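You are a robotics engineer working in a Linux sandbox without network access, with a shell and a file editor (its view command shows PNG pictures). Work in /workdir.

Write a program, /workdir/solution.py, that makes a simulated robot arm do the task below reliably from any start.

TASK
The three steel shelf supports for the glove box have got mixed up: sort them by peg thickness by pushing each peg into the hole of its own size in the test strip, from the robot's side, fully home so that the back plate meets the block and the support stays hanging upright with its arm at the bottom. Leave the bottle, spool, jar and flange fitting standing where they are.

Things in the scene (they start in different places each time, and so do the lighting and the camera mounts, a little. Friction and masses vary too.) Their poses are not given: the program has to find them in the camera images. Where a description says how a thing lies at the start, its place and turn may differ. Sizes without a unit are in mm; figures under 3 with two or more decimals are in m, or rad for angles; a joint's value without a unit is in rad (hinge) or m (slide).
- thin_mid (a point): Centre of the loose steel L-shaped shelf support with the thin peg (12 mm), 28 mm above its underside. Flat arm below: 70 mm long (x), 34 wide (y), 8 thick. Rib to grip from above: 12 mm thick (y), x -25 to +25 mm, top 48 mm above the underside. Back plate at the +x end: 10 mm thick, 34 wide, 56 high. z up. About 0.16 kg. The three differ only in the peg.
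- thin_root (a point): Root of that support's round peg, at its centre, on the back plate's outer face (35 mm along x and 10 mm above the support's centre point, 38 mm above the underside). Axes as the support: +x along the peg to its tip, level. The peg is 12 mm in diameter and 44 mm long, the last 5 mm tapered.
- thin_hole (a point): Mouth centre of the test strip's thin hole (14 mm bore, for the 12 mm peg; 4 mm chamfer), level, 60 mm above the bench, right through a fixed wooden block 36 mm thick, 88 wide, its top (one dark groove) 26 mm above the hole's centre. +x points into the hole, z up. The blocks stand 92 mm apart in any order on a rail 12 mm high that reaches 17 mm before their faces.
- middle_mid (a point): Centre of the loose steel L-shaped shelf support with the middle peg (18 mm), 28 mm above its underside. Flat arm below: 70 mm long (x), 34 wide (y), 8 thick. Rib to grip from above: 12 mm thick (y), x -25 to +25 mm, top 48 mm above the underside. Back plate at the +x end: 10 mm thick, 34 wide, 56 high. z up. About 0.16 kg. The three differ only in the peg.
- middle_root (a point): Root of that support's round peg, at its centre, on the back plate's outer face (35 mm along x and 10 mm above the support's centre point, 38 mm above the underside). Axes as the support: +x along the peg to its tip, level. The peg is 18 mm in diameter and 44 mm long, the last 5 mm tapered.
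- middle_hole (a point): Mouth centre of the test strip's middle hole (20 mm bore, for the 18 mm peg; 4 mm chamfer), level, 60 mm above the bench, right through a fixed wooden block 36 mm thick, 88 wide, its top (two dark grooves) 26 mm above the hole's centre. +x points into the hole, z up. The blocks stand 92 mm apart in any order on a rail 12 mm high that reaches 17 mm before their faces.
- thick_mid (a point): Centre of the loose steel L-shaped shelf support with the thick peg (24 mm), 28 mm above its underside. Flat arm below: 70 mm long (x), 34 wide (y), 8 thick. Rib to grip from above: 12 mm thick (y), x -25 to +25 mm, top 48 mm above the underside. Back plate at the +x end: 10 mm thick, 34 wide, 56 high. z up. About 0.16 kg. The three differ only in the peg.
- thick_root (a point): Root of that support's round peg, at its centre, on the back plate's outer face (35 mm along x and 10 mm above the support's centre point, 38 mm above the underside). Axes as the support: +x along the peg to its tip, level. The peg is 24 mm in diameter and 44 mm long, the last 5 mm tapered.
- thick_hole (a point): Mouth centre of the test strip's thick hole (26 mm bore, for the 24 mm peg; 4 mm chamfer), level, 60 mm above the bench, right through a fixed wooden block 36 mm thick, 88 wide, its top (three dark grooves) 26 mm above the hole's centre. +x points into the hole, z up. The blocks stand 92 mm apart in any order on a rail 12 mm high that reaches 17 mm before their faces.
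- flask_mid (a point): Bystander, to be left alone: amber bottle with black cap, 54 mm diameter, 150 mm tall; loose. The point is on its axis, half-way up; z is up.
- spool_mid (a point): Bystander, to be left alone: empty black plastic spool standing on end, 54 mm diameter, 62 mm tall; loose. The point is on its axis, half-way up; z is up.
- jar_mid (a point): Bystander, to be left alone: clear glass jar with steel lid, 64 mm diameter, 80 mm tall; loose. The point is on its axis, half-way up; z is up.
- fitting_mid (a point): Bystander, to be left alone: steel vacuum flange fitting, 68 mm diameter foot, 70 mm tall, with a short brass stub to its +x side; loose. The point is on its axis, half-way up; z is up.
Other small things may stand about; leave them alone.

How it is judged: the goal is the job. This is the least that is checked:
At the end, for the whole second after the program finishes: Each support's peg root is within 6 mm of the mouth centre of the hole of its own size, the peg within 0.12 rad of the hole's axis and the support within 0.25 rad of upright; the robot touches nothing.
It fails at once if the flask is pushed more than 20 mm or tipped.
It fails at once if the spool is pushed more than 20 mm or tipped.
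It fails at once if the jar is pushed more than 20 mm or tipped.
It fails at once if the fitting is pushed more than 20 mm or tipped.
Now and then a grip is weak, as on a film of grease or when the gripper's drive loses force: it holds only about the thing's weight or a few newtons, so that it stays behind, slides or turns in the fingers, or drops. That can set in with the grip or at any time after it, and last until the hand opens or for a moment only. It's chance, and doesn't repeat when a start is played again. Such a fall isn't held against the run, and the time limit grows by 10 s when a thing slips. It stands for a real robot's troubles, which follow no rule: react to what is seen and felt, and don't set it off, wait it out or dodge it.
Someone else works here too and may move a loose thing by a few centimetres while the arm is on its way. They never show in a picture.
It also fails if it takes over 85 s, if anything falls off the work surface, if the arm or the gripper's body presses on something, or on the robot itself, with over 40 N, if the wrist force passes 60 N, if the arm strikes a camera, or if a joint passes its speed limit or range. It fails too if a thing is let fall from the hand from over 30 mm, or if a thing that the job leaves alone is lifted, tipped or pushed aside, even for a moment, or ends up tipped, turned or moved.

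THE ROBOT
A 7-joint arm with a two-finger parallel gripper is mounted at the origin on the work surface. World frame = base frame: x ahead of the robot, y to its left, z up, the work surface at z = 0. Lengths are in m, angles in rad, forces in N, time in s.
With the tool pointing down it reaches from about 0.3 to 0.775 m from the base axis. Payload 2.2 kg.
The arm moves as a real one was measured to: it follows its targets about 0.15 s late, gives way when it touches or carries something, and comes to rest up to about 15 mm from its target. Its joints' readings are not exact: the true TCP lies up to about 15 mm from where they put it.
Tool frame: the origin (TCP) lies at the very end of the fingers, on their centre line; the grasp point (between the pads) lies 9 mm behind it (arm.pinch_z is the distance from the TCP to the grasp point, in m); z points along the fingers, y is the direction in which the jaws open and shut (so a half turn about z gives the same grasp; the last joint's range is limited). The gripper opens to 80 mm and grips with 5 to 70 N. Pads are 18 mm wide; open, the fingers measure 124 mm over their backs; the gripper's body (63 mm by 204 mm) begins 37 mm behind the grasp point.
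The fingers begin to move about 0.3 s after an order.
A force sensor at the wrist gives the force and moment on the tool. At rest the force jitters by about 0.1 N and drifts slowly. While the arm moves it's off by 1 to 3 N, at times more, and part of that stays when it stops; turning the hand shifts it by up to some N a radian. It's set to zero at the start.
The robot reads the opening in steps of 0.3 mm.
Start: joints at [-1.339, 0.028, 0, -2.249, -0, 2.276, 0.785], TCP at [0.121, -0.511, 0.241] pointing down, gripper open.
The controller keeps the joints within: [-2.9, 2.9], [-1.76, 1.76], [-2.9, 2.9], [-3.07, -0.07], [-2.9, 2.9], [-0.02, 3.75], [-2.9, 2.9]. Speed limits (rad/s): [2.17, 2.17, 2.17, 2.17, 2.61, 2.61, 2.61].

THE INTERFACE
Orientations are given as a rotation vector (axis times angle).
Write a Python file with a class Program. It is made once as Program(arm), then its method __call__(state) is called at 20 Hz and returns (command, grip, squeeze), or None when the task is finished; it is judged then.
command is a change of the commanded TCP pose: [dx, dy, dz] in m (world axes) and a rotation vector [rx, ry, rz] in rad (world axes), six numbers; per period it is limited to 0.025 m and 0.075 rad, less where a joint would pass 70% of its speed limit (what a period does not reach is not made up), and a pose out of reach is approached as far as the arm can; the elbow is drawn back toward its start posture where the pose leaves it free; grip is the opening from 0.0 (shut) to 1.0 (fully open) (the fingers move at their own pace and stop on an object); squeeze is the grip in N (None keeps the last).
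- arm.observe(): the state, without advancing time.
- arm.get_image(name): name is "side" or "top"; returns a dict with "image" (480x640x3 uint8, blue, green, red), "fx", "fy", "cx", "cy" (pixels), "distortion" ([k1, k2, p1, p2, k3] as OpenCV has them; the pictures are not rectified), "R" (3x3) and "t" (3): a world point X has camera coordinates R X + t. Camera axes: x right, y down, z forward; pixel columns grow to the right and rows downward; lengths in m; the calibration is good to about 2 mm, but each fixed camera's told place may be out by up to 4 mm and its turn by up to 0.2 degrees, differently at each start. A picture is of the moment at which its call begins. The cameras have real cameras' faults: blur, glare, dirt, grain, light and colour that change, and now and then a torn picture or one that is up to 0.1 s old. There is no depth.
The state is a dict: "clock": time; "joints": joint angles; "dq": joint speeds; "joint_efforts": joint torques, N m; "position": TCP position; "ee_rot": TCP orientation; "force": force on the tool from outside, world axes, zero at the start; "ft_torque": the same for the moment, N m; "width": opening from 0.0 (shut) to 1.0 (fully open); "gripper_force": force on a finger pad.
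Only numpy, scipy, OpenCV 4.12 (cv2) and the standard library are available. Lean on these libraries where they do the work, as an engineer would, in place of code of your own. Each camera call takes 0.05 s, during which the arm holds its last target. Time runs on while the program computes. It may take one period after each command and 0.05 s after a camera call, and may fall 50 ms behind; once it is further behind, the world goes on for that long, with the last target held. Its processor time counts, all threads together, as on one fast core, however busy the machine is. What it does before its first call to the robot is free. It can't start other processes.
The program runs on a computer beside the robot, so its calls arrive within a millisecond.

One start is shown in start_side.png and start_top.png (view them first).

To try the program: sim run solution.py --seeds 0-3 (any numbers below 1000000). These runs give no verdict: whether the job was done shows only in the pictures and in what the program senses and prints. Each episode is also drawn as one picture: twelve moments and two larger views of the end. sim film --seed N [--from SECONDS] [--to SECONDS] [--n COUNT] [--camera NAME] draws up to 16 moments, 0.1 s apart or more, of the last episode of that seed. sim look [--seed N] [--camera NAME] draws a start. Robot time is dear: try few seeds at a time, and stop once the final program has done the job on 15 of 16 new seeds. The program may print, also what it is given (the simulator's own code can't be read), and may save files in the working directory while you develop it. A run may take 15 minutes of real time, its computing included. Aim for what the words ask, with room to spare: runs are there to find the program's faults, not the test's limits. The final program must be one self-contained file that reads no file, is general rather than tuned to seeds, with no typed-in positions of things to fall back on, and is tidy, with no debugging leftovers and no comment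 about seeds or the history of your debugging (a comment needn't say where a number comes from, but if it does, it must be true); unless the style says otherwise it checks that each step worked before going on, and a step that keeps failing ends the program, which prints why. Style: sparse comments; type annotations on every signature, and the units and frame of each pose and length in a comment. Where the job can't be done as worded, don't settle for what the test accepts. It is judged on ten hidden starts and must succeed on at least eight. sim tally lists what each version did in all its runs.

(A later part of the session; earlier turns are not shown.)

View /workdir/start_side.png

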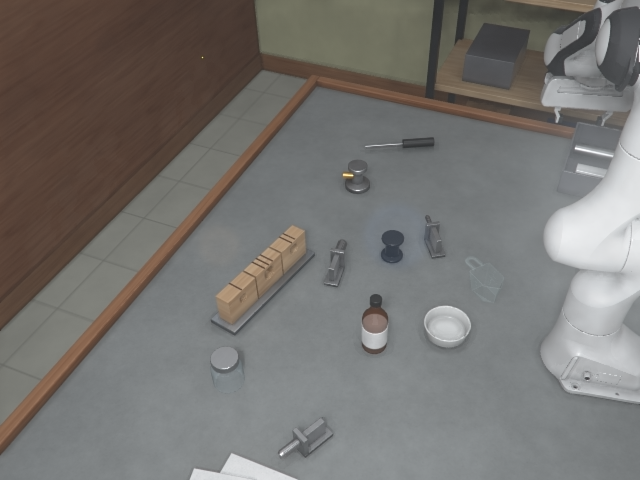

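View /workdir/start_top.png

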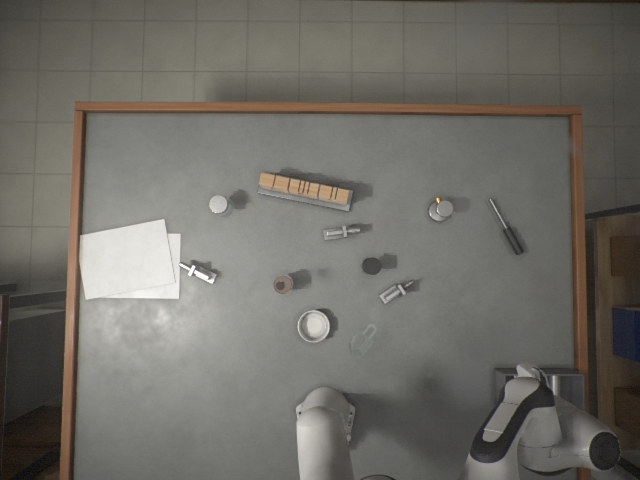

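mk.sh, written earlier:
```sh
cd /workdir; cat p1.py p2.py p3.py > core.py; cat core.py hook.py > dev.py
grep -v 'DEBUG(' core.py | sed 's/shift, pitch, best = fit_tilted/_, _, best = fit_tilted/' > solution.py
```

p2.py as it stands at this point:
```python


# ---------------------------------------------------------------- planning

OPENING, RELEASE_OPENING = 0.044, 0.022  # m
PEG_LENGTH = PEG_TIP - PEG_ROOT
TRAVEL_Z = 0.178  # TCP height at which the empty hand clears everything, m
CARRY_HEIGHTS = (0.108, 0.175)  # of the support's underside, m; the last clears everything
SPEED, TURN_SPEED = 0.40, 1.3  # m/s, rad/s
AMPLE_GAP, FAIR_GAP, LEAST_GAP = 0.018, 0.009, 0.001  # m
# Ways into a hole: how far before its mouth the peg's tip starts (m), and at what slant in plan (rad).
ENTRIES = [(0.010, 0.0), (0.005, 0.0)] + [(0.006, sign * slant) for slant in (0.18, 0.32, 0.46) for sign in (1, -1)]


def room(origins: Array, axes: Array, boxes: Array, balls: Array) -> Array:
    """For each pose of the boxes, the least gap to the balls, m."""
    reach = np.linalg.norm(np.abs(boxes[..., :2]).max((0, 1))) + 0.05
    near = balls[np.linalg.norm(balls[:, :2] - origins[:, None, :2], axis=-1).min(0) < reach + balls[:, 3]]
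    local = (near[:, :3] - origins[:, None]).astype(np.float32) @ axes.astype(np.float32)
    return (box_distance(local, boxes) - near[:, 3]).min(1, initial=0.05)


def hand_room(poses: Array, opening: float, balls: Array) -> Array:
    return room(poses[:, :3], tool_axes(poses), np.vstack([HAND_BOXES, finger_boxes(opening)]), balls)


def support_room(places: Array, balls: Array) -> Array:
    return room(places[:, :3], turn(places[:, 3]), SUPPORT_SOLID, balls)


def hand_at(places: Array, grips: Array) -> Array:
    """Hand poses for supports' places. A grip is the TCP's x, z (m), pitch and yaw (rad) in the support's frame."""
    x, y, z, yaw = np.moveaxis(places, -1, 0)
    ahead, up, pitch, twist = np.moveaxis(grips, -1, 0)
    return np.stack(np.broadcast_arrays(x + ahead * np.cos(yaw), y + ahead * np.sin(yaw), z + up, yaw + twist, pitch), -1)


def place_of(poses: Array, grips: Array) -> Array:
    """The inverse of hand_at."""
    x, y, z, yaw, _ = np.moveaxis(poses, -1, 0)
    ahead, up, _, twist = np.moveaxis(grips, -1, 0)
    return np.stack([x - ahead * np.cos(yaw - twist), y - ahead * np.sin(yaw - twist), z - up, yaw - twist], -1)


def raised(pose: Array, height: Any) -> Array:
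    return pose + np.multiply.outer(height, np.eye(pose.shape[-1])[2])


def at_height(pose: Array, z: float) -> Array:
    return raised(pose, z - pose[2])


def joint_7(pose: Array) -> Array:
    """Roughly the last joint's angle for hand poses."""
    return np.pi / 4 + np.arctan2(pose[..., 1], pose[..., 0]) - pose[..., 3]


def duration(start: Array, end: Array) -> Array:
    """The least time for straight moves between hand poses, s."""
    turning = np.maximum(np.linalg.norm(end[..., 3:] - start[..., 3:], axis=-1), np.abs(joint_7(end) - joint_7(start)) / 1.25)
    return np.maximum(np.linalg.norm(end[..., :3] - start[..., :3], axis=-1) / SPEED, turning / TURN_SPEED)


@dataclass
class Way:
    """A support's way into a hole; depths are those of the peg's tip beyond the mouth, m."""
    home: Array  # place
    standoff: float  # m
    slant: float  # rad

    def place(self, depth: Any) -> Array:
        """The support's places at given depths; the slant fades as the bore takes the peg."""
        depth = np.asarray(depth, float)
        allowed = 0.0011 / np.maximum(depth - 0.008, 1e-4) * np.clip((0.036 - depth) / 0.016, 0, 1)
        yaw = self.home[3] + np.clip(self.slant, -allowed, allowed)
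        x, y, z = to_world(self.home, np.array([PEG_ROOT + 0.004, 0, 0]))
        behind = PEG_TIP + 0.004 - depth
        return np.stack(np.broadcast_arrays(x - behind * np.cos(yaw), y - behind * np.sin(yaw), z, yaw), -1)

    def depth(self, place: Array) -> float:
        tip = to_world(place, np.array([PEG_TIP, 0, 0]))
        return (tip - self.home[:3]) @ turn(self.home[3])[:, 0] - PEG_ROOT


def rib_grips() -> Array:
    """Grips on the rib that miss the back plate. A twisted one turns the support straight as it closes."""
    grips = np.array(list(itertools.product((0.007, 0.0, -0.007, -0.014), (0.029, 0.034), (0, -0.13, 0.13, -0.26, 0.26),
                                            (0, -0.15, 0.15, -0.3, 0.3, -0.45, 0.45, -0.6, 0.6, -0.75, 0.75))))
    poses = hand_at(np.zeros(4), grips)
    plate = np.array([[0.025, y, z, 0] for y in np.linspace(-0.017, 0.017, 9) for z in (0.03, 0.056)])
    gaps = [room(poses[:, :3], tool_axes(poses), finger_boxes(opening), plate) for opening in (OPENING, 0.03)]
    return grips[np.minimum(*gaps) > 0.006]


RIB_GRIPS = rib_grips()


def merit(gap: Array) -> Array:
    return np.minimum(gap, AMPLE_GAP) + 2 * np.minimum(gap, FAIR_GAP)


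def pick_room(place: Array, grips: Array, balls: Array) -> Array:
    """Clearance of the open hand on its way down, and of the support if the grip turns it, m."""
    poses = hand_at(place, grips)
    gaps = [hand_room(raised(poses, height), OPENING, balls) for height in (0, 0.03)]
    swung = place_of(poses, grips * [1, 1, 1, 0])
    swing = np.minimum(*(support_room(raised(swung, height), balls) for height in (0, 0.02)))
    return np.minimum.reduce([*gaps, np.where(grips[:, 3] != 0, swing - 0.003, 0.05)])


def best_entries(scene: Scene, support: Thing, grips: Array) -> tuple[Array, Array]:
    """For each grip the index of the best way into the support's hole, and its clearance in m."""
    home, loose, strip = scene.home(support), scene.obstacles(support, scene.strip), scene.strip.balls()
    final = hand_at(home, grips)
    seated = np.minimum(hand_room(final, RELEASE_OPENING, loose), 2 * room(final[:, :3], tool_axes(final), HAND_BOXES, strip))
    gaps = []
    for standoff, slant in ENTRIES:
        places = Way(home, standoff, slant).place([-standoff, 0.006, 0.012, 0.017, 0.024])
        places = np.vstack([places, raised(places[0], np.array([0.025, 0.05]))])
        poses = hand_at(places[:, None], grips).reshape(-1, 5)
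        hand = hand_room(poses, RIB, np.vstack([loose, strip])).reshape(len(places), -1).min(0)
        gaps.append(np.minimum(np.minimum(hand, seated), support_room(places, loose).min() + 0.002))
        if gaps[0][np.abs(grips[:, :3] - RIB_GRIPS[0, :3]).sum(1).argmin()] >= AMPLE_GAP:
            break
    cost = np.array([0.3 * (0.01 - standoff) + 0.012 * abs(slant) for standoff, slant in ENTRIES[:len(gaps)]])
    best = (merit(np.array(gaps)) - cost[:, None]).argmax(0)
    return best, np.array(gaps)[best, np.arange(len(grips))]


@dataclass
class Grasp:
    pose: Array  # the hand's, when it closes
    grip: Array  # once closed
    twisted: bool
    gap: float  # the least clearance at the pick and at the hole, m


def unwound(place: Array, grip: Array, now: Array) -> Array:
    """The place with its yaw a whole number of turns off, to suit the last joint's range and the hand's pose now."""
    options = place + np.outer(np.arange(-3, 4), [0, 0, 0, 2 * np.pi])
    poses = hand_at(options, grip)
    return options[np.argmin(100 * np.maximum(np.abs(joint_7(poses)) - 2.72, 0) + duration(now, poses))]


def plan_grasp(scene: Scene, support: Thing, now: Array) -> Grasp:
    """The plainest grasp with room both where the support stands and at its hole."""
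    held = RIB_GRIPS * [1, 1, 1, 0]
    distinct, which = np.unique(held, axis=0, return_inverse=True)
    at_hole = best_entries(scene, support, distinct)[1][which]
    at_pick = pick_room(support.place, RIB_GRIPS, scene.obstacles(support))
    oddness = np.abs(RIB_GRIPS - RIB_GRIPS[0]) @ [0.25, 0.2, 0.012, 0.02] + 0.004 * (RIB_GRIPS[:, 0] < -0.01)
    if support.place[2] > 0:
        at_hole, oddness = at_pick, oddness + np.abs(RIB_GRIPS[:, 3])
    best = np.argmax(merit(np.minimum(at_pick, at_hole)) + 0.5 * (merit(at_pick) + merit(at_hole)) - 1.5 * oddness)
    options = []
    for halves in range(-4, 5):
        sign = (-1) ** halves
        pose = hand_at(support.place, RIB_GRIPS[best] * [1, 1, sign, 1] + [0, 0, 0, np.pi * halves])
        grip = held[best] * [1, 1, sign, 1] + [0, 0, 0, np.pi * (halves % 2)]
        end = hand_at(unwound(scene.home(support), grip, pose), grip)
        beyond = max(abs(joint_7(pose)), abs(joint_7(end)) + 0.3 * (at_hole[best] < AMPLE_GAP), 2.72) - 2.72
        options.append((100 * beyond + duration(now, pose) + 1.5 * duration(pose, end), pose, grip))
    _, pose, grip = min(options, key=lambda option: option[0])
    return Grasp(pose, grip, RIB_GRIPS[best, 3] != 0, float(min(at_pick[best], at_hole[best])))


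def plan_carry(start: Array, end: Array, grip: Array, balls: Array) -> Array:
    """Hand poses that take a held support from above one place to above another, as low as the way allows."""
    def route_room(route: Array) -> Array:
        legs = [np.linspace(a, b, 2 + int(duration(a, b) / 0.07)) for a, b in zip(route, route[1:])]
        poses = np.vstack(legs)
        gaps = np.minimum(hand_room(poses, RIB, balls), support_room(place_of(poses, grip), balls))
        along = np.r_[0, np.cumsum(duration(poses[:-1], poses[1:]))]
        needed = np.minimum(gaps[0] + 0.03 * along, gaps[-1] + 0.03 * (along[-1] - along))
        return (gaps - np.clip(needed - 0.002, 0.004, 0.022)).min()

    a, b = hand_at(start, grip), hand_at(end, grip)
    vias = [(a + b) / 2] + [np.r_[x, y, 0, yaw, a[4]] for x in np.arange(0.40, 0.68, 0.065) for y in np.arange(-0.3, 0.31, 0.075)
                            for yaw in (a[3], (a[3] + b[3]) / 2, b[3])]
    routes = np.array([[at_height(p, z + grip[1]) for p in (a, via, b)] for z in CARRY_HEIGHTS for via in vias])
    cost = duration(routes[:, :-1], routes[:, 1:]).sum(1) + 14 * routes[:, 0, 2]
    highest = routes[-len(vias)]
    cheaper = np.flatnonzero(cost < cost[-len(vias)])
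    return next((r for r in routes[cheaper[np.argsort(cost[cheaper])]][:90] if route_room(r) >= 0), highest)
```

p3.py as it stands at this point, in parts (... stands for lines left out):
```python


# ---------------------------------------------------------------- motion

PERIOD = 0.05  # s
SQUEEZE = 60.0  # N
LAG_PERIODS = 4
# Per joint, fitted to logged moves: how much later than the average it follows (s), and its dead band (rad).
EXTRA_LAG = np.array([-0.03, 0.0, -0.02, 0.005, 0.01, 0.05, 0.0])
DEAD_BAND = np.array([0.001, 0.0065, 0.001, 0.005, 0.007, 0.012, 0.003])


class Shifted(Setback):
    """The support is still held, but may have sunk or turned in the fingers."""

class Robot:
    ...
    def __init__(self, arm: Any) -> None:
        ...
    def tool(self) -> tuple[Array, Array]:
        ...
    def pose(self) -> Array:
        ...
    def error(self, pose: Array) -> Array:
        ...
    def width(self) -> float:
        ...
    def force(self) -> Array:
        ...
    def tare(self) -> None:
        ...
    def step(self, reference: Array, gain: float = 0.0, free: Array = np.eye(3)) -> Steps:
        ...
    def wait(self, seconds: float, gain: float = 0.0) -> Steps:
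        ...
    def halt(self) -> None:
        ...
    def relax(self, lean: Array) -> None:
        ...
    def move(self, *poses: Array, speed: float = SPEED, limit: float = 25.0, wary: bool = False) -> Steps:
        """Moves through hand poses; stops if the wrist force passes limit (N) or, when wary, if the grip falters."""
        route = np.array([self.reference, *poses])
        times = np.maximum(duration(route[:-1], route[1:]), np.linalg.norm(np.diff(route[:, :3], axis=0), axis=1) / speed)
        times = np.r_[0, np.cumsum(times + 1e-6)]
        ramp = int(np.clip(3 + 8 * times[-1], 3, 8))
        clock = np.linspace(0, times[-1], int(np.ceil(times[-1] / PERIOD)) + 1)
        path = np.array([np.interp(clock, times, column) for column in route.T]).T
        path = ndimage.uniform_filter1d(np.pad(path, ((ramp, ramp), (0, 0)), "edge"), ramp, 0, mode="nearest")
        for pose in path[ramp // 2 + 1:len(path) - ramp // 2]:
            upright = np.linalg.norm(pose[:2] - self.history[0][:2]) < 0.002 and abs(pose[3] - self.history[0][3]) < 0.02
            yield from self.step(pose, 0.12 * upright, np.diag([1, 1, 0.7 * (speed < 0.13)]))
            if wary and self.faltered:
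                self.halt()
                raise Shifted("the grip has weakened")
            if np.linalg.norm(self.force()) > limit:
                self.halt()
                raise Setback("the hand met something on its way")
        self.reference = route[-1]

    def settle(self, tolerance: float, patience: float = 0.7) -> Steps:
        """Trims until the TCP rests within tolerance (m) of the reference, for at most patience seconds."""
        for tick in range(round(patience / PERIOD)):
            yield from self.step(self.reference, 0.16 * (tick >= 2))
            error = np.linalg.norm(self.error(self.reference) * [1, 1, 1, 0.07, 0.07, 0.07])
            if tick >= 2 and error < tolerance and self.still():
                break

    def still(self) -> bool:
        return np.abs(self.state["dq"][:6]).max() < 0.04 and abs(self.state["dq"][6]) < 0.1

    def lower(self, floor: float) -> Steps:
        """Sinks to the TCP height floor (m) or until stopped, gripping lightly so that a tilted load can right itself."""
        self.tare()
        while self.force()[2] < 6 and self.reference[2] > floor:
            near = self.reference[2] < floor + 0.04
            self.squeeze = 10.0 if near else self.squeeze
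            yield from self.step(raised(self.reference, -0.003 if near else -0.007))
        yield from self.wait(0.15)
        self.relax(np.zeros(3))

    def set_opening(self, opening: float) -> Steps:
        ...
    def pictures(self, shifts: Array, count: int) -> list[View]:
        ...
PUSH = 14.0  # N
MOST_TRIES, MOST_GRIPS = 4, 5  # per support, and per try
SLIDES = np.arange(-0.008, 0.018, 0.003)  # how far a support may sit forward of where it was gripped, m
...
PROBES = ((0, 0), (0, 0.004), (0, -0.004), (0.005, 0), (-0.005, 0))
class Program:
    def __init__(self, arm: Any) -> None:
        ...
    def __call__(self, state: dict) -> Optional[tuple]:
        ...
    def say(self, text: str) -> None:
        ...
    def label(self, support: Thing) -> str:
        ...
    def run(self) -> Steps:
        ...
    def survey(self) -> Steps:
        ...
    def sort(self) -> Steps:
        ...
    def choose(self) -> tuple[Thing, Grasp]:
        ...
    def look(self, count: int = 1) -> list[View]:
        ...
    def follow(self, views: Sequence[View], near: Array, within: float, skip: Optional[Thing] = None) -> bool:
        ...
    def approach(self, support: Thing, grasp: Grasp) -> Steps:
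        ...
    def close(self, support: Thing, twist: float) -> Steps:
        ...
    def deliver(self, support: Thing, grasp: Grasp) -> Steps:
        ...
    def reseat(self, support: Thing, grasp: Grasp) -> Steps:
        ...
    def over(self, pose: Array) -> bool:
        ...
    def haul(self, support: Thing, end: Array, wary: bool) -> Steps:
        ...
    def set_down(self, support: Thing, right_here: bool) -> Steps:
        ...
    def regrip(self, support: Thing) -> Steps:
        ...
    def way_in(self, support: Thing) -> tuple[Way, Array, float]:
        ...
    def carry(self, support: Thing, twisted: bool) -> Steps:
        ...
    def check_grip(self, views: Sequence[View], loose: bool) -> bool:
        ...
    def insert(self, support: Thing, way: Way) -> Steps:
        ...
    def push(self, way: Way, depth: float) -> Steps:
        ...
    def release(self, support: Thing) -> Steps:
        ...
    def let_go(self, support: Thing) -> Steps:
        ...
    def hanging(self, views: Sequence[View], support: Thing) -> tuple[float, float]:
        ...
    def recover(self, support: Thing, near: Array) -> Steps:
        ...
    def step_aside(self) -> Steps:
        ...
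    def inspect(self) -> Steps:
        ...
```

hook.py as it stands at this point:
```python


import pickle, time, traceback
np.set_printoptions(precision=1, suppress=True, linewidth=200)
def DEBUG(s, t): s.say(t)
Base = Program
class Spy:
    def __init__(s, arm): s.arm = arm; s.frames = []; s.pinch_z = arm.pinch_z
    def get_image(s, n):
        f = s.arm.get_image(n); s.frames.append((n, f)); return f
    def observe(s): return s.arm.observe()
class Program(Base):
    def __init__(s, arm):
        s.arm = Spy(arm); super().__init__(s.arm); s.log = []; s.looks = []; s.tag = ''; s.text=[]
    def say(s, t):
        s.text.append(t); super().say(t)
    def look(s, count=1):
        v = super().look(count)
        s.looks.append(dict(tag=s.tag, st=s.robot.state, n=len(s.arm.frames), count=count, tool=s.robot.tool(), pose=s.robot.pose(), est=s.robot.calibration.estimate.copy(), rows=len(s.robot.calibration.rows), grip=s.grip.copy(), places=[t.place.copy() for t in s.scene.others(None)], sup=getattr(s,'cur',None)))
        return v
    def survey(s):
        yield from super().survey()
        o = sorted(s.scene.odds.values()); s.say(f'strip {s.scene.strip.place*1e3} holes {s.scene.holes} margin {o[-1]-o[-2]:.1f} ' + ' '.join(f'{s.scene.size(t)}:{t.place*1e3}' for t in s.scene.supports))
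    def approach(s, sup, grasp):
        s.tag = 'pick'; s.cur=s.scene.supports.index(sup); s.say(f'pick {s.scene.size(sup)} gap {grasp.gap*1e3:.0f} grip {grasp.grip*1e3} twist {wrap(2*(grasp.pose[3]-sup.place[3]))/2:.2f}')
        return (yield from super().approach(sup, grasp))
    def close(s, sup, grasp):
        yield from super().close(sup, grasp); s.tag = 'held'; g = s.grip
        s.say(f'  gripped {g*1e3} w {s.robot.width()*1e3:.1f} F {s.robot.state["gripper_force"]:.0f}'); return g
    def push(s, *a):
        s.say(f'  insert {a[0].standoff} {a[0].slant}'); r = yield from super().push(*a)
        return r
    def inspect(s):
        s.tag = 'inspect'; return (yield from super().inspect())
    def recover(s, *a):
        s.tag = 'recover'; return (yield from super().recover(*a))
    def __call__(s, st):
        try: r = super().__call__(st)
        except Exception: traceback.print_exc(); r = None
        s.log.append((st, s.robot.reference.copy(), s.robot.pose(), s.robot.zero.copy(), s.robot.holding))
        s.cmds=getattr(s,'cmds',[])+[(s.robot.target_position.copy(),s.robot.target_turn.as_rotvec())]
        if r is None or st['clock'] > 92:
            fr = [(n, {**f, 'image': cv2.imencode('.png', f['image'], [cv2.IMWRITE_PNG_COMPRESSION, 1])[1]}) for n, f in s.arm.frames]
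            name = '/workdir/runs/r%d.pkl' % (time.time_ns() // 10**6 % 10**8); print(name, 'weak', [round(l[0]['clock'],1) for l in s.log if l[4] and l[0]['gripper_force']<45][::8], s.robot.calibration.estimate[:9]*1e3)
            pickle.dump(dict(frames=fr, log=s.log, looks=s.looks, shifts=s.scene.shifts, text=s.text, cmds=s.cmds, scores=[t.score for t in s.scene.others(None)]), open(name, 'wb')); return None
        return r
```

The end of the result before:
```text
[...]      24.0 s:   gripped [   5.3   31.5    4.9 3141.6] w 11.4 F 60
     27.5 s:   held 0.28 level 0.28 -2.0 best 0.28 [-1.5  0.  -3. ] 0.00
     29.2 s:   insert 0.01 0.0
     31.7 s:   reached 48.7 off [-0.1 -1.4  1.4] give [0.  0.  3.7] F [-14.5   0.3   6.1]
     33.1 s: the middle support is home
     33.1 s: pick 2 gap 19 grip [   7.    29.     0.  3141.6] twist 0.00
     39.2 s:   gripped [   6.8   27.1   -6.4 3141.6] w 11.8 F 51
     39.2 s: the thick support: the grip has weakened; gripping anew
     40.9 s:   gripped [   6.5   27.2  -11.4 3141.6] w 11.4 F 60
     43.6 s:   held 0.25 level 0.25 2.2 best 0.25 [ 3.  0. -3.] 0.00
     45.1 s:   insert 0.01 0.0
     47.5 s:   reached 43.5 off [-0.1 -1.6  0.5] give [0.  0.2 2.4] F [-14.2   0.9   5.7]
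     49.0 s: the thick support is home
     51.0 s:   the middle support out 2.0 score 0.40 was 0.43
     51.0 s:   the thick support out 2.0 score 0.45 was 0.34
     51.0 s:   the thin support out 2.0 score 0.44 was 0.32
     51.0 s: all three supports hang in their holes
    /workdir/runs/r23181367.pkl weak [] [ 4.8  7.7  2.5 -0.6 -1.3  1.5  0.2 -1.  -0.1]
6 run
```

```bash
cd /workdir && python3 - <<'E'
def sub(f,*pairs):
    s=open(f).read()
    for a,b in pairs:
        assert s.count(a)==1,(a,s.count(a)); s=s.replace(a,b)
    open(f,'w').write(s)
sub('p2.py',
('''def joint_7(pose: Array) -> Array:
    """Roughly the last joint's angle for hand poses."""
    return np.pi / 4 + np.arctan2(pose[..., 1], pose[..., 0]) - pose[..., 3]
''','''def bearing(pose: Array) -> Array:
    return np.arctan2(pose[..., 1], pose[..., 0])


def joint_7(pose: Array) -> Array:
    """Roughly the last joint's angle for hand poses."""
    return np.pi / 4 + bearing(pose) - pose[..., 3]
'''),
('''    turning = np.maximum(np.linalg.norm(end[..., 3:] - start[..., 3:], axis=-1), np.abs(joint_7(end) - joint_7(start)) / 1.25)
    return np.maximum(np.linalg.norm(end[..., :3] - start[..., :3], axis=-1) / SPEED, turning / TURN_SPEED)
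''','''    change = end - start
    turning = np.maximum.reduce([np.linalg.norm(change[..., 3:], axis=-1), np.abs(bearing(end) - bearing(start)) / 0.9,
                                 np.abs(joint_7(end) - joint_7(start)) / 1.2])
    return np.maximum(np.linalg.norm(change[..., :3], axis=-1) / SPEED, turning / TURN_SPEED)


def leg(start: Array, end: Array) -> Array:
    """Hand poses after start up to end, on a straight line but for a bend around the robot's base."""
    poses = np.linspace(start, end, 13)
    radii = np.hypot(poses[:, 0], poses[:, 1])
    poses[:, :2] *= np.maximum(min(NEAREST, radii[0], radii[-1]) / radii, 1)[:, None]
    return poses[1:]
'''),
('''SPEED, TURN_SPEED = 0.40, 1.3  # m/s, rad/s
''','''SPEED, TURN_SPEED = 0.40, 1.3  # m/s, rad/s
NEAREST = 0.37  # how close to the base axis the TCP passes, m
'''))
sub('p3.py',
('''        route = np.array([self.reference, *poses])
''','''        route = np.vstack([self.reference, *map(leg, (self.reference, *poses), poses)])
'''),
('''            if tick >= 2 and error < tolerance and self.still():
                break
''','''            if tick >= 2 and error < tolerance and self.still():
                return
        if error > 0.015 and np.abs(self.state["dq"]).max() < 0.2:
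            yield from self.catch_up()

    def catch_up(self) -> Steps:
        """Makes up for commands that the controller has dropped."""
        goal, error = self.reference, self.error(self.reference)
        self.halt()
        self.target_position = self.target_position - error[:3]
        self.target_turn = Rotation.from_rotvec(-error[3:]) * self.target_turn
        yield from self.move(goal, speed=0.1)
        yield from self.wait(0.5, 0.16)
        if np.linalg.norm(self.error(goal)[:3]) > 0.015:
            raise Setback("the arm does not reach its target")
'''),
('''            if tick >= 2 and error < tolerance''','''            if tick >= 2 and error < tolerance'''),
('''        for tick in range(round(patience / PERIOD)):
            yield from self.step(self.reference, 0.16 * (tick >= 2))
            error = np.linalg.norm(self.error(self.reference) * [1, 1, 1, 0.07, 0.07, 0.07])
''','''        error = 0.0
        for tick in range(round(patience / PERIOD)):
            yield from self.step(self.reference, 0.16 * (tick >= 2))
            error = np.linalg.norm(self.error(self.reference) * [1, 1, 1, 0.07, 0.07, 0.07])
'''),
('''        goal, error = self.reference, self.error(self.reference)
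''','''        goal, error = self.reference, self.error(self.reference)
        DEBUG(None, f"catch up {error*1e3}")
'''))
sub('hook.py',("def DEBUG(s, t): s.say(t)","def DEBUG(s, t): s.say(t) if s else print(t)"),
("if r is None or st['clock'] > 92:","if r is None or st['clock'] > 84.5:"),
("s.robot.calibration.estimate[:9]*1e3)","s.robot.calibration.estimate[:9]*1e3, 'dq', np.max([np.abs(l[0]['dq']) for l in s.log],0)/[2.17,2.17,2.17,2.17,2.61,2.61,2.61]*100)"))
E
sh mk.sh; python3 -c "import dev, solution" && mv runs/*.pkl old/ && sim run dev.py --seeds 23,35,41,44,45,46 | grep -v drawn
```

```text
seed 23: ran (52.88 s, 4.18 s of it while the program computed)
  peaks (forces smoothed over 0.04 s; joint_speed as a share of its limit): {'wrist_N': 16.45, 'joint_speed': 0.59}; upsets: ['thin_support was moved 27 mm at 4.1 s']
  printed:
      0.2 s: strip [ 624.6   -7.     0.  -158.5] holes (1, 2, 0) margin 2.5 1:[ 454.5  -58.     0.  4652.4] 0:[ 354.   322.5    0.  4470.6] 2:[ 510.5 -282.     0.  2175.3]
      0.2 s: pick 0 gap 25 grip [   7.    29.     0.  3141.6] twist 0.00
      5.6 s: something has been moved
     10.1 s:   gripped [   6.8   27.7    8.1 3141.6] w 11.4 F 60
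     13.6 s:   held 0.23 level 0.23 -0.8 best 0.23 [-1.5  0.   0. ] 0.00
     15.6 s:   insert 0.01 0.0
     18.2 s:   reached 47.9 off [-0.2 -1.  -0.3] give [-0.  -0.2  2.3] F [-14.3   1.5   5. ]
     19.7 s: the thin support is home
     19.7 s: pick 1 gap 21 grip [   7.    29.     0.  3141.6] twist 0.00
     26.1 s:   gripped [   6.9   26.4   -4.3 3141.6] w 11.4 F 60
     28.9 s:   held 0.22 level 0.22 0.4 best 0.22 [0.  0.  1.5] 0.00
     30.6 s:   insert 0.01 0.0
     33.0 s:   reached 46.1 off [-0.2 -0.9  0.5] give [-0.  -0.1  2.3] F [-14.    2.1   5.6]
     34.5 s: the middle support is home
     34.5 s: pick 2 gap 19 grip [ 7. 29.  0.  0.] twist 0.00
     39.6 s:   gripped [ 5.4 28.  -2.8  0. ] w 11.4 F 60
     43.1 s:   held 0.25 level 0.25 -1.4 best 0.24 [-3.  0.  3.] 0.00
     45.0 s:   insert 0.01 0.0
     47.5 s:   reached 47.6 off [-0.  -0.1  0. ] give [-0.  -0.1  2.2] F [-15.1   2.4   5.3]
     49.0 s: the thick support is home
     50.9 s:   the middle support out 2.0 score 0.36 was 0.39
     50.9 s:   the thin support out 3.0 score 0.34 was 0.38
     50.9 s:   the thick support out 3.0 score 0.36 was 0.37
     50.9 s: all three supports hang in their holes
    /workdir/runs/r23343912.pkl weak [] [ 3.4  7.   2.7  0.   2.3  1.5  0.  -1.6  0.3] dq [37.1 40.7 16.6 45.4 27.4 22.5 59.2]
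seed 35: ran (59.08 s, 4.22 s of it while the program computed)
  peaks (forces smoothed over 0.04 s; joint_speed as a share of its limit): {'wrist_N': 16.38, 'joint_speed': 0.72}; upsets: ['thin_support was moved 22 mm at 4.1 s']
  printed:
      0.2 s: strip [623.4  -8.9   0.  180.4] holes (0, 1, 2) margin 3.0 1:[ 532.5    3.5    0.  2949.8] 0:[ 388.   434.5    0.  4047. ] 2:[ 409.  -175.     0.  6072.3]
      0.2 s: pick 0 gap 25 grip [   7.    29.     0.  3141.6] twist 0.00
      5.5 s: something has been moved
     10.0 s:   gripped [   4.6   26.9    2.3 3141.6] w 11.4 F 60
     10.1 s: the thin support: the grip has weakened; gripping anew
     11.7 s:   gripped [   4.7   26.4    2.5 3141.6] w 11.4 F 60
     16.1 s:   held 0.38 level 0.38 -3.2 best 0.38 [-3.   0.  -1.5] 0.00
     17.5 s: the thin support: the grip has weakened; gripping anew
     19.6 s:   gripped [   3.2   26.5    4.3 3141.6] w 11.4 F 60
     20.4 s:   held 0.24 level 0.25 -1.4 best 0.24 [-1.5  0.   3. ] 0.00
     21.5 s:   insert 0.01 0.0
     24.2 s:   reached 45.2 off [ 0.3 -1.7 -0.2] give [ 0.2 -1.2  2.3] F [-14.8  -3.5   4.9]
     25.7 s: the thin support is home
     25.7 s: pick 1 gap 19 grip [ 7. 29.  0.  0.] twist 0.00
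     30.8 s:   gripped [ 4.9 27.3 -3.1  0. ] w 11.4 F 60
     35.0 s:   held 0.40 level 0.40 1.0 best 0.40 [ 1.5  0.  -3. ] 0.00
     36.9 s:   insert 0.01 0.0
     39.3 s:   reached 44.1 off [ 0.5 -2.4 -0.1] give [ 0.3 -1.9  2.3] F [-13.9  -3.7   5.4]
     40.8 s: the middle support is home
     40.8 s: pick 2 gap 10 grip [  -7.   34. -260.    0.] twist 0.75
     46.1 s:   gripped [  -2.2   31.1 -271.     0. ] w 11.4 F 60
     49.1 s:   held 0.21 level 0.39 -5.6 best 0.37 [-6.   0.   1.5] 0.00
     51.3 s:   insert 0.01 0.0
     53.6 s:   reached 43.9 off [ 0.1 -1.  -0.3] give [-0.1  0.4  3.6] F [-14.6  -2.    5. ]
     55.1 s: the thick support is home
     57.0 s:   the middle support out 4.0 score 0.48 was 0.40
     57.0 s:   the thin support out 4.0 score 0.43 was 0.34
     57.0 s:   the thick support out 3.0 score 0.38 was 0.25
     57.0 s: all three supports hang in their holes
    /workdir/runs/r23369822.pkl weak [15.0] [ 4.3  9.7  2.1  0.2 -0.1  2.9  0.1 -2.7  1.6] dq [38.3 60.3 18.1 49.9 47.9 27.9 71.5]
seed 41: ran (47.83 s, 3.78 s of it while the program computed)
  peaks (forces smoothed over 0.04 s; joint_speed as a share of its limit): {'wrist_N': 17.39, 'joint_speed': 0.67}; upsets: ['thin_support was moved 15 mm at 2.6 s']
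  printed:
      0.2 s: strip [694.7  28.4   0.  131. ] holes (1, 2, 0) margin 4.3 2:[ 469.   304.5    0.  5628.7] 1:[ 445.5  -17.     0.  5981.4] 0:[ 464.5 -302.     0.   151.8]
      0.2 s: pick 0 gap 25 grip [ 7. 29.  0.  0.] twist 0.00
      4.1 s: something has been moved
      8.3 s:   gripped [ 7.3 29.   0.9  0. ] w 11.4 F 60
     11.6 s:   held 0.24 level 0.24 0.4 best 0.22 [ 1.5  0.  -6. ] 0.00
     13.1 s:   insert 0.01 0.0
     15.6 s:   reached 45.4 off [ 0.5 -4.2  0. ] give [ 0.2 -1.7  3.3] F [-14.8  -3.6   5.7]
     17.0 s: the thin support is home
     17.0 s: pick 1 gap 17 grip [   0.   29. -130.    0.] twist -0.30
     22.3 s:   gripped [   3.3   26.6 -133.7    0. ] w 11.4 F 60
     24.5 s:   held 0.31 level 0.31 2.2 best 0.30 [ 3.  0. -3.] 0.00
     26.5 s:   insert 0.01 0.0
     28.9 s:   reached 42.6 off [ 0.4 -3.2  0.6] give [ 0.3 -2.6  2.7] F [-14.2  -3.4   5.7]
     30.4 s: the middle support is home
     30.4 s: pick 2 gap 19 grip [ 7. 29.  0.  0.] twist 0.00
     35.6 s:   gripped [ 7.3 28.9 -3.3  0. ] w 11.4 F 59
     38.5 s:   held 0.23 level 0.25 4.6 best 0.25 [ 4.5  0.  -1.5] 0.00
     40.1 s:   insert 0.01 0.0
     42.4 s:   reached 41.0 off [ 0.2 -1.6  0.2] give [ 0.2 -1.8  2.6] F [-15.2  -4.5   5.2]
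     43.9 s: the thick support is home
     45.9 s:   the thick support out 1.0 score 0.34 was 0.44
     45.9 s:   the middle support out 2.0 score 0.36 was 0.38
     45.9 s:   the thin support out 3.0 score 0.33 was 0.36
     45.9 s: all three supports hang in their holes
    /workdir/runs/r23349745.pkl weak [] [ 3.9 11.2  1.6  3.9  1.  -2.5 -0.3 -2.5 -1.8] dq [31.8 45.4 16.  66.9 20.4 25.9 65.3]
seed 44: ran (52.63 s, 3.98 s of it while the program computed)
  peaks (forces smoothed over 0.04 s; joint_speed as a share of its limit): {'wrist_N': 18.01, 'joint_speed': 0.6}
  printed:
      0.2 s: strip [668.5 -55.5   0.  189.9] holes (2, 1, 0) margin 1.0 2:[ 524.5  -52.5    0.  1580.8] 1:[ 603.5 -370.     0.  1007.2] 0:[ 509.5  398.5    0.  4248.8]
      0.2 s: pick 0 gap 18 grip [   7.    34.     0.  3141.6] twist 0.00
      9.8 s:   gripped [   6.4   33.8    0.1 3141.6] w 11.4 F 60
     13.0 s:   held 0.34 level 0.34 2.2 best 0.34 [ 4.5  0.  -4.5] 0.00
     14.6 s:   insert 0.006 -0.46
     17.1 s:   reached 40.8 off [ 0.3 -1.7 -0.2] give [ 0.2 -1.   3.5] F [-14.9  -2.9   5.6]
     18.6 s: the thin support is home
     18.6 s: pick 1 gap 18 grip [  -7.   34. -260.    0.] twist 0.00
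     25.4 s:   gripped [  -7.1   34.9 -262.2    0. ] w 11.4 F 60
     28.3 s:   held 0.34 level 0.34 -2.0 best 0.33 [-1.5  0.   3. ] 0.00
     30.3 s:   insert 0.005 0.0
     32.5 s:   reached 45.4 off [ 0.2 -0.8 -1.4] give [ 0.1 -0.4  2.2] F [-14.6  -2.7   7.7]
     33.9 s: the middle support is home
     33.9 s: pick 2 gap 10 grip [ 7. 34.  0.  0.] twist 0.00
     39.9 s:   gripped [ 6.4 32.5  5.8  0. ] w 11.4 F 60
     43.0 s:   held 0.39 level 0.39 -2.6 best 0.38 [-3.   0.   1.5] 0.00
     44.5 s:   insert 0.01 0.0
     47.0 s:   reached 45.7 off [ 0.2 -1.   0.8] give [ 0.2 -1.   3.1] F [-15.4  -3.    5.7]
     48.4 s: the thick support is home
     50.6 s:   the thick support out 3.0 score 0.45 was 0.41
     50.6 s:   the middle support out 2.0 score 0.48 was 0.38
     50.6 s:   the thin support out 4.0 score 0.49 was 0.34
     50.6 s: all three supports hang in their holes
    /workdir/runs/r23354295.pkl weak [] [ 3.6  8.4  3.5 -0.7  4.2  2.6  0.3  2.  -3.5] dq [35.4 51.3 16.1 54.2 34.2 34.3 59.8]
seed 45: ran (54.18 s, 4.08 s of it while the program computed)
  peaks (forces smoothed over 0.04 s; joint_speed as a share of its limit): {'wrist_N': 17.27, 'joint_speed': 0.63}
  printed:
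      0.2 s: strip [685.4 -20.3   0.  125.5] holes (0, 2, 1) margin 3.0 1:[ 422.  -327.5    0.  2326.2] 0:[401. 321.   0. -20.] 2:[ 456.    26.5    0.  1037.2]
      0.2 s: pick 0 gap 25 grip [ 7. 29.  0.  0.] twist 0.00
      9.6 s:   gripped [ 9.1 27.  -8.   0. ] w 11.4 F 60
     12.9 s:   held 0.33 level 0.33 2.2 best 0.32 [ 3.  0. -3.] 0.00
     14.4 s:   insert 0.01 0.0
     16.9 s:   reached 42.4 off [ 0.2 -1.4 -0.4] give [ 0.1 -0.7  2.5] F [-15.1  -1.9   5.6]
     18.4 s: the thin support is home
     18.4 s: pick 1 gap 25 grip [ 7. 29.  0.  0.] twist 0.00
     24.9 s:   gripped [ 4.9 27.1 -3.1  0. ] w 11.4 F 60
     28.9 s:   held 0.36 level 0.36 -2.6 best 0.35 [-1.5  0.  -3. ] 0.00
     30.5 s:   insert 0.01 0.0
     32.9 s:   reached 46.5 off [ 0.1 -0.7  0.5] give [ 0.1 -0.6  2.9] F [-14.8  -4.1   5.5]
     34.4 s: the middle support is home
     34.4 s: pick 2 gap 18 grip [   7.   29. -130.    0.] twist 0.00
     40.3 s:   gripped [   9.4   26.8 -138.1    0. ] w 11.8 F 51
     40.3 s: the thick support: the grip has weakened; gripping anew
     42.0 s:   gripped [   9.9   27.3 -140.4    0. ] w 11.4 F 60
     44.8 s:   held 0.32 level 0.32 -0.2 best 0.32 [ 0.  0. -3.] 0.00
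     46.4 s:   insert 0.01 0.0
     48.7 s:   reached 44.2 off [ 0.2 -1.4  0.6] give [ 0.1 -1.1  3.2] F [-14.8  -3.8   6. ]
     50.2 s: the thick support is home
     52.1 s:   the middle support out 2.0 score 0.33 was 0.41
     52.1 s:   the thin support out 3.0 score 0.24 was 0.39
     52.1 s:   the thick support out 3.0 score 0.30 was 0.31
     52.1 s: all three supports hang in their holes
    /workdir/runs/r23461535.pkl weak [] [ 4.9  7.8  2.1 -1.3 -1.2  1.8 -0.1  0.7 -0.4] dq [34.7 51.7 21.1 48.1 45.4 23.8 62.7]
seed 46: ran (55.28 s, 4.78 s of it while the program computed)
  peaks (forces smoothed over 0.04 s; joint_speed as a share of its limit): {'wrist_N': 17.46, 'joint_speed': 0.57}
  printed:
      0.2 s: strip [ 666.8 -147.     0.    49.4] holes (0, 1, 2) margin 4.7 1:[ 396.  -313.     0.  2990.7] 0:[ 495.   312.5    0.  5598.7] 2:[ 509.    68.     0.  3705.2]
      0.2 s: pick 0 gap 21 grip [ 7. 34.  0.  0.] twist 0.00
     10.4 s:   gripped [ 7.7 31.6  1.2  0. ] w 11.4 F 60
     13.9 s:   held 0.41 level 0.41 2.8 best 0.40 [0.  0.  1.5] -0.10
     15.5 s:   insert 0.01 0.0
     17.9 s:   reached 41.9 off [ 0.1 -1.5  0.3] give [ 0.  -0.9  3.2] F [-15.9  -0.5   5.9]
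     19.4 s: the thin support is home
     19.4 s: pick 1 gap 19 grip [   7.    29.     0.  3141.6] twist 0.00
     24.7 s:   gripped [   4.9   26.7    1.8 3141.6] w 11.4 F 60
     29.4 s:   held 0.32 level 0.32 -0.8 best 0.32 [ 0.  0. -3.] 0.00
     31.4 s:   insert 0.01 0.0
     33.9 s:   reached 44.5 off [ 0.  -1.3  0.8] give [ 0.  -0.3  2.6] F [-15.4  -0.8   5. ]
     35.4 s: the middle support is home
     35.4 s: pick 2 gap 19 grip [   7.    34.     0.  3141.6] twist 0.00
     42.2 s:   gripped [   5.3   32.3    2.4 3141.6] w 11.4 F 60
     46.0 s:   held 0.33 level 0.33 -0.8 best 0.33 [ 0.   0.  -4.5] 0.00
     47.6 s:   insert 0.01 0.0
     50.0 s:   reached 44.4 off [ 0.1 -2.4  0.9] give [ 0.  -0.8  2.6] F [-14.9  -1.3   5.7]
     51.5 s: the thick support is home
     53.3 s:   the middle support out 3.0 score 0.46 was 0.37
     53.3 s:   the thin support out 2.0 score 0.42 was 0.37
     53.3 s:   the thick support out 2.0 score 0.34 was 0.36
     53.3 s: all three supports hang in their holes
    /workdir/runs/r23463553.pkl weak [] [ 4.9  7.5  1.1 -0.4 -2.   1.8  0.2  1.2  0.6] dq [33.4 55.6 23.  54.3 46.7 20.4 57.4]
6 run
```

```bash
cd /workdir && python3 - <<'E'
s=open('p3.py').read()
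a=s.index('        if error > 0.015 and np.abs'); b=s.index('    def still')
s=s[:a]+'''        if error > 0.015:
            yield from self.catch_up()

    def catch_up(self) -> Steps:
        """Makes up for commands that the controller has dropped."""
        for _ in range(3):
            yield from self.wait(0.5)
            goal, error = self.reference, self.error(self.reference)
            if np.linalg.norm(error * ERROR_WEIGHTS) < 0.012:
                return
            DEBUG(None, f"catch up {error*1e3}")
            self.halt()
            self.target_position = self.target_position - error[:3]
            self.target_turn = Rotation.from_rotvec(-error[3:]) * self.target_turn
            yield from self.move(goal, speed=0.1)
        raise Setback("the arm does not reach its target")

'''+s[b:]
s=s.replace("self.error(self.reference) * [1, 1, 1, 0.07, 0.07, 0.07])","self.error(self.reference) * ERROR_WEIGHTS)")
s=s.replace("LAG_PERIODS = 4\n","LAG_PERIODS = 4\nERROR_WEIGHTS = np.array([1, 1, 1, 0.07, 0.07, 0.07])  # a turn counts as the shift of a peg's tip, m per rad\n")
open('p3.py','w').write(s)
E
sh mk.sh; cat > drop.py <<'E'

Dev = Program
class Program(Dev):
    t0=None; n=0
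    def __call__(s, st):
        r = super().__call__(st)
        if r is None: return r
        ro=s.robot
        if s.t0 is None and ro.holding and ro.reference[2]>0.13 and np.linalg.norm(ro.reference[:2]-s.pick[:2])>0.01: s.t0=st['clock']; print('DROP at',s.t0)
        if s.t0 is not None and st['clock']<s.t0+0.3: return r[0],0.2,r[2]
        if len(s.placed)==1: s.steps=iter(())
        return r
E
cat dev.py drop.py > devdrop.py; mv runs/*.pkl old/; sim run devdrop.py --seeds 44-47 | grep -v drawn
```

```text
seed 44: ran (21.08 s, 4.23 s of it while the program computed)
  peaks (forces smoothed over 0.04 s; joint_speed as a share of its limit): {'wrist_N': 3.78, 'joint_speed': 0.59}
  printed:
      0.2 s: strip [668.5 -55.5   0.  189.9] holes (2, 1, 0) margin 1.0 2:[ 524.5  -52.5    0.  1580.8] 1:[ 603.5 -370.     0.  1007.2] 0:[ 509.5  398.5    0.  4248.8]
      0.2 s: pick 0 gap 18 grip [   7.    34.     0.  3141.6] twist 0.00
     10.0 s:   gripped [   6.3   33.5    0.8 3141.6] w 11.4 F 60
     10.0 s: the thin support: the grip has weakened; gripping anew
     11.7 s:   gripped [   6.5   32.8    2.  3141.6] w 11.4 F 60
    DROP at 12.8083
     13.6 s: the thin support: it slipped out of the fingers
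     15.2 s:   found [ 462.2  308.1    0.  1509.9] 0.24 was 0.34; hung 30.0 0.09
     18.1 s:   found [ 463.5  304.     0.  1509.9] 0.16 was 0.34; hung 30.0 0.07
     18.1 s: giving up: the thin support is not standing upright anywhere in sight
    /workdir/runs/r23536693.pkl weak [13.2] [ 3.4  8.6  4.2 -3.5  2.4  3.6  0.1  3.  -3.5] dq [35.3 51.3 18.5 54.2 34.2 17.7 58.6]
seed 45: ran (18.79 s, 4.49 s of it while the program computed)
  peaks (forces smoothed over 0.04 s; joint_speed as a share of its limit): {'wrist_N': 3.79, 'joint_speed': 0.52}
  printed:
      0.2 s: strip [685.4 -20.3   0.  125.5] holes (0, 2, 1) margin 3.0 1:[ 422.  -327.5    0.  2326.2] 0:[401. 321.   0. -20.] 2:[ 456.    26.5    0.  1037.2]
      0.2 s: pick 0 gap 25 grip [ 7. 29.  0.  0.] twist 0.00
      9.7 s:   gripped [ 9.1 26.9 -7.9  0. ] w 11.4 F 60
    DROP at 10.825
     11.6 s: the thin support: it slipped out of the fingers
     13.1 s:   found [ 445.8  110.     0.  2246.2] 0.19 was 0.39; hung 23.0 0.08
     15.6 s:   found [ 449.   275.     0.  5951.4] 0.19 was 0.39; hung 24.0 0.06
     15.6 s: giving up: the thin support is not standing upright anywhere in sight
    /workdir/runs/r23525082.pkl weak [11.2] [ 2.2  3.9  2.  -1.6 -2.  -3.1 -0.2  1.2  2.2] dq [34.7 51.7 21.1 44.9 45.4 19.5 42.6]
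seed 46: ran (18.62 s, 4.52 s of it while the program computed)
  peaks (forces smoothed over 0.04 s; joint_speed as a share of its limit): {'wrist_N': 3.95, 'joint_speed': 0.56}
  printed:
      0.2 s: strip [ 666.8 -147.     0.    49.4] holes (0, 1, 2) margin 4.7 1:[ 396.  -313.     0.  2990.7] 0:[ 495.   312.5    0.  5598.7] 2:[ 509.    68.     0.  3705.2]
      0.2 s: pick 0 gap 21 grip [ 7. 34.  0.  0.] twist 0.00
      9.9 s:   gripped [ 7.7 31.7  1.2  0. ] w 11.4 F 60
    DROP at 10.9917
     11.7 s: the thin support: it slipped out of the fingers
     13.3 s:   found [ 527.9  200.5    0.  2808.9] 0.17 was 0.37; hung 23.0 0.06
     15.5 s:   found [ 528.   213.     0.  5629.6] 0.18 was 0.37; hung 24.0 0.06
     15.5 s: giving up: the thin support is not standing upright anywhere in sight
    /workdir/runs/r23528690.pkl weak [11.3] [ 2.8  5.8  2.2  0.7  2.1 -2.3 -0.   0.8  1.6] dq [33.4 55.6 23.  45.6 46.6 18.1 51.2]
seed 47: ran (28.68 s, 5.18 s of it while the program computed)
  peaks (forces smoothed over 0.04 s; joint_speed as a share of its limit): {'wrist_N': 16.0, 'joint_speed': 0.6}
  printed:
      0.2 s: strip [ 672.9  -65.3    0.  -157.7] holes (0, 2, 1) margin 3.6 2:[483.    7.    0.  433.6] 0:[ 436.  -267.5    0.  4339.7] 1:[ 478.5  434.     0.  3503.4]
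      0.2 s: pick 0 gap 25 grip [ 7. 29.  0.  0.] twist 0.00
      8.9 s:   gripped [ 7.7 28.1 -8.8  0. ] w 11.4 F 60
    DROP at 10.1333
     10.9 s: the thin support: it slipped out of the fingers
     12.6 s:   found [ 490.2 -232.6    0.  1883.5] 0.26 was 0.39; hung 22.0 0.03
     14.5 s:   found [ 473.  -178.5    0.  5034.2] 0.30 was 0.39; hung 22.0 0.03
     14.5 s: pick 0 gap 20 grip [ 7. 29.  0.  0.] twist 0.00
     20.0 s:   gripped [ 7.9 27.9 -3.1  0. ] w 11.8 F 59
     23.0 s:   held 0.27 level 0.27 4.0 best 0.27 [ 4.5  0.  -3. ] 0.00
     24.6 s:   insert 0.01 0.0
     27.0 s:   reached 42.8 off [-0.2 -1.  -0. ] give [0.  0.1 2.4] F [-13.8   2.6   5.4]
    /workdir/runs/r23545910.pkl weak [10.5, 10.9] [ 4.9  7.2  3.  -2.8  2.5  4.9  0.3 -0.8  4.8] dq [22.7 30.4 20.  25.3  5.7 21.1 59.5]
4 run
```

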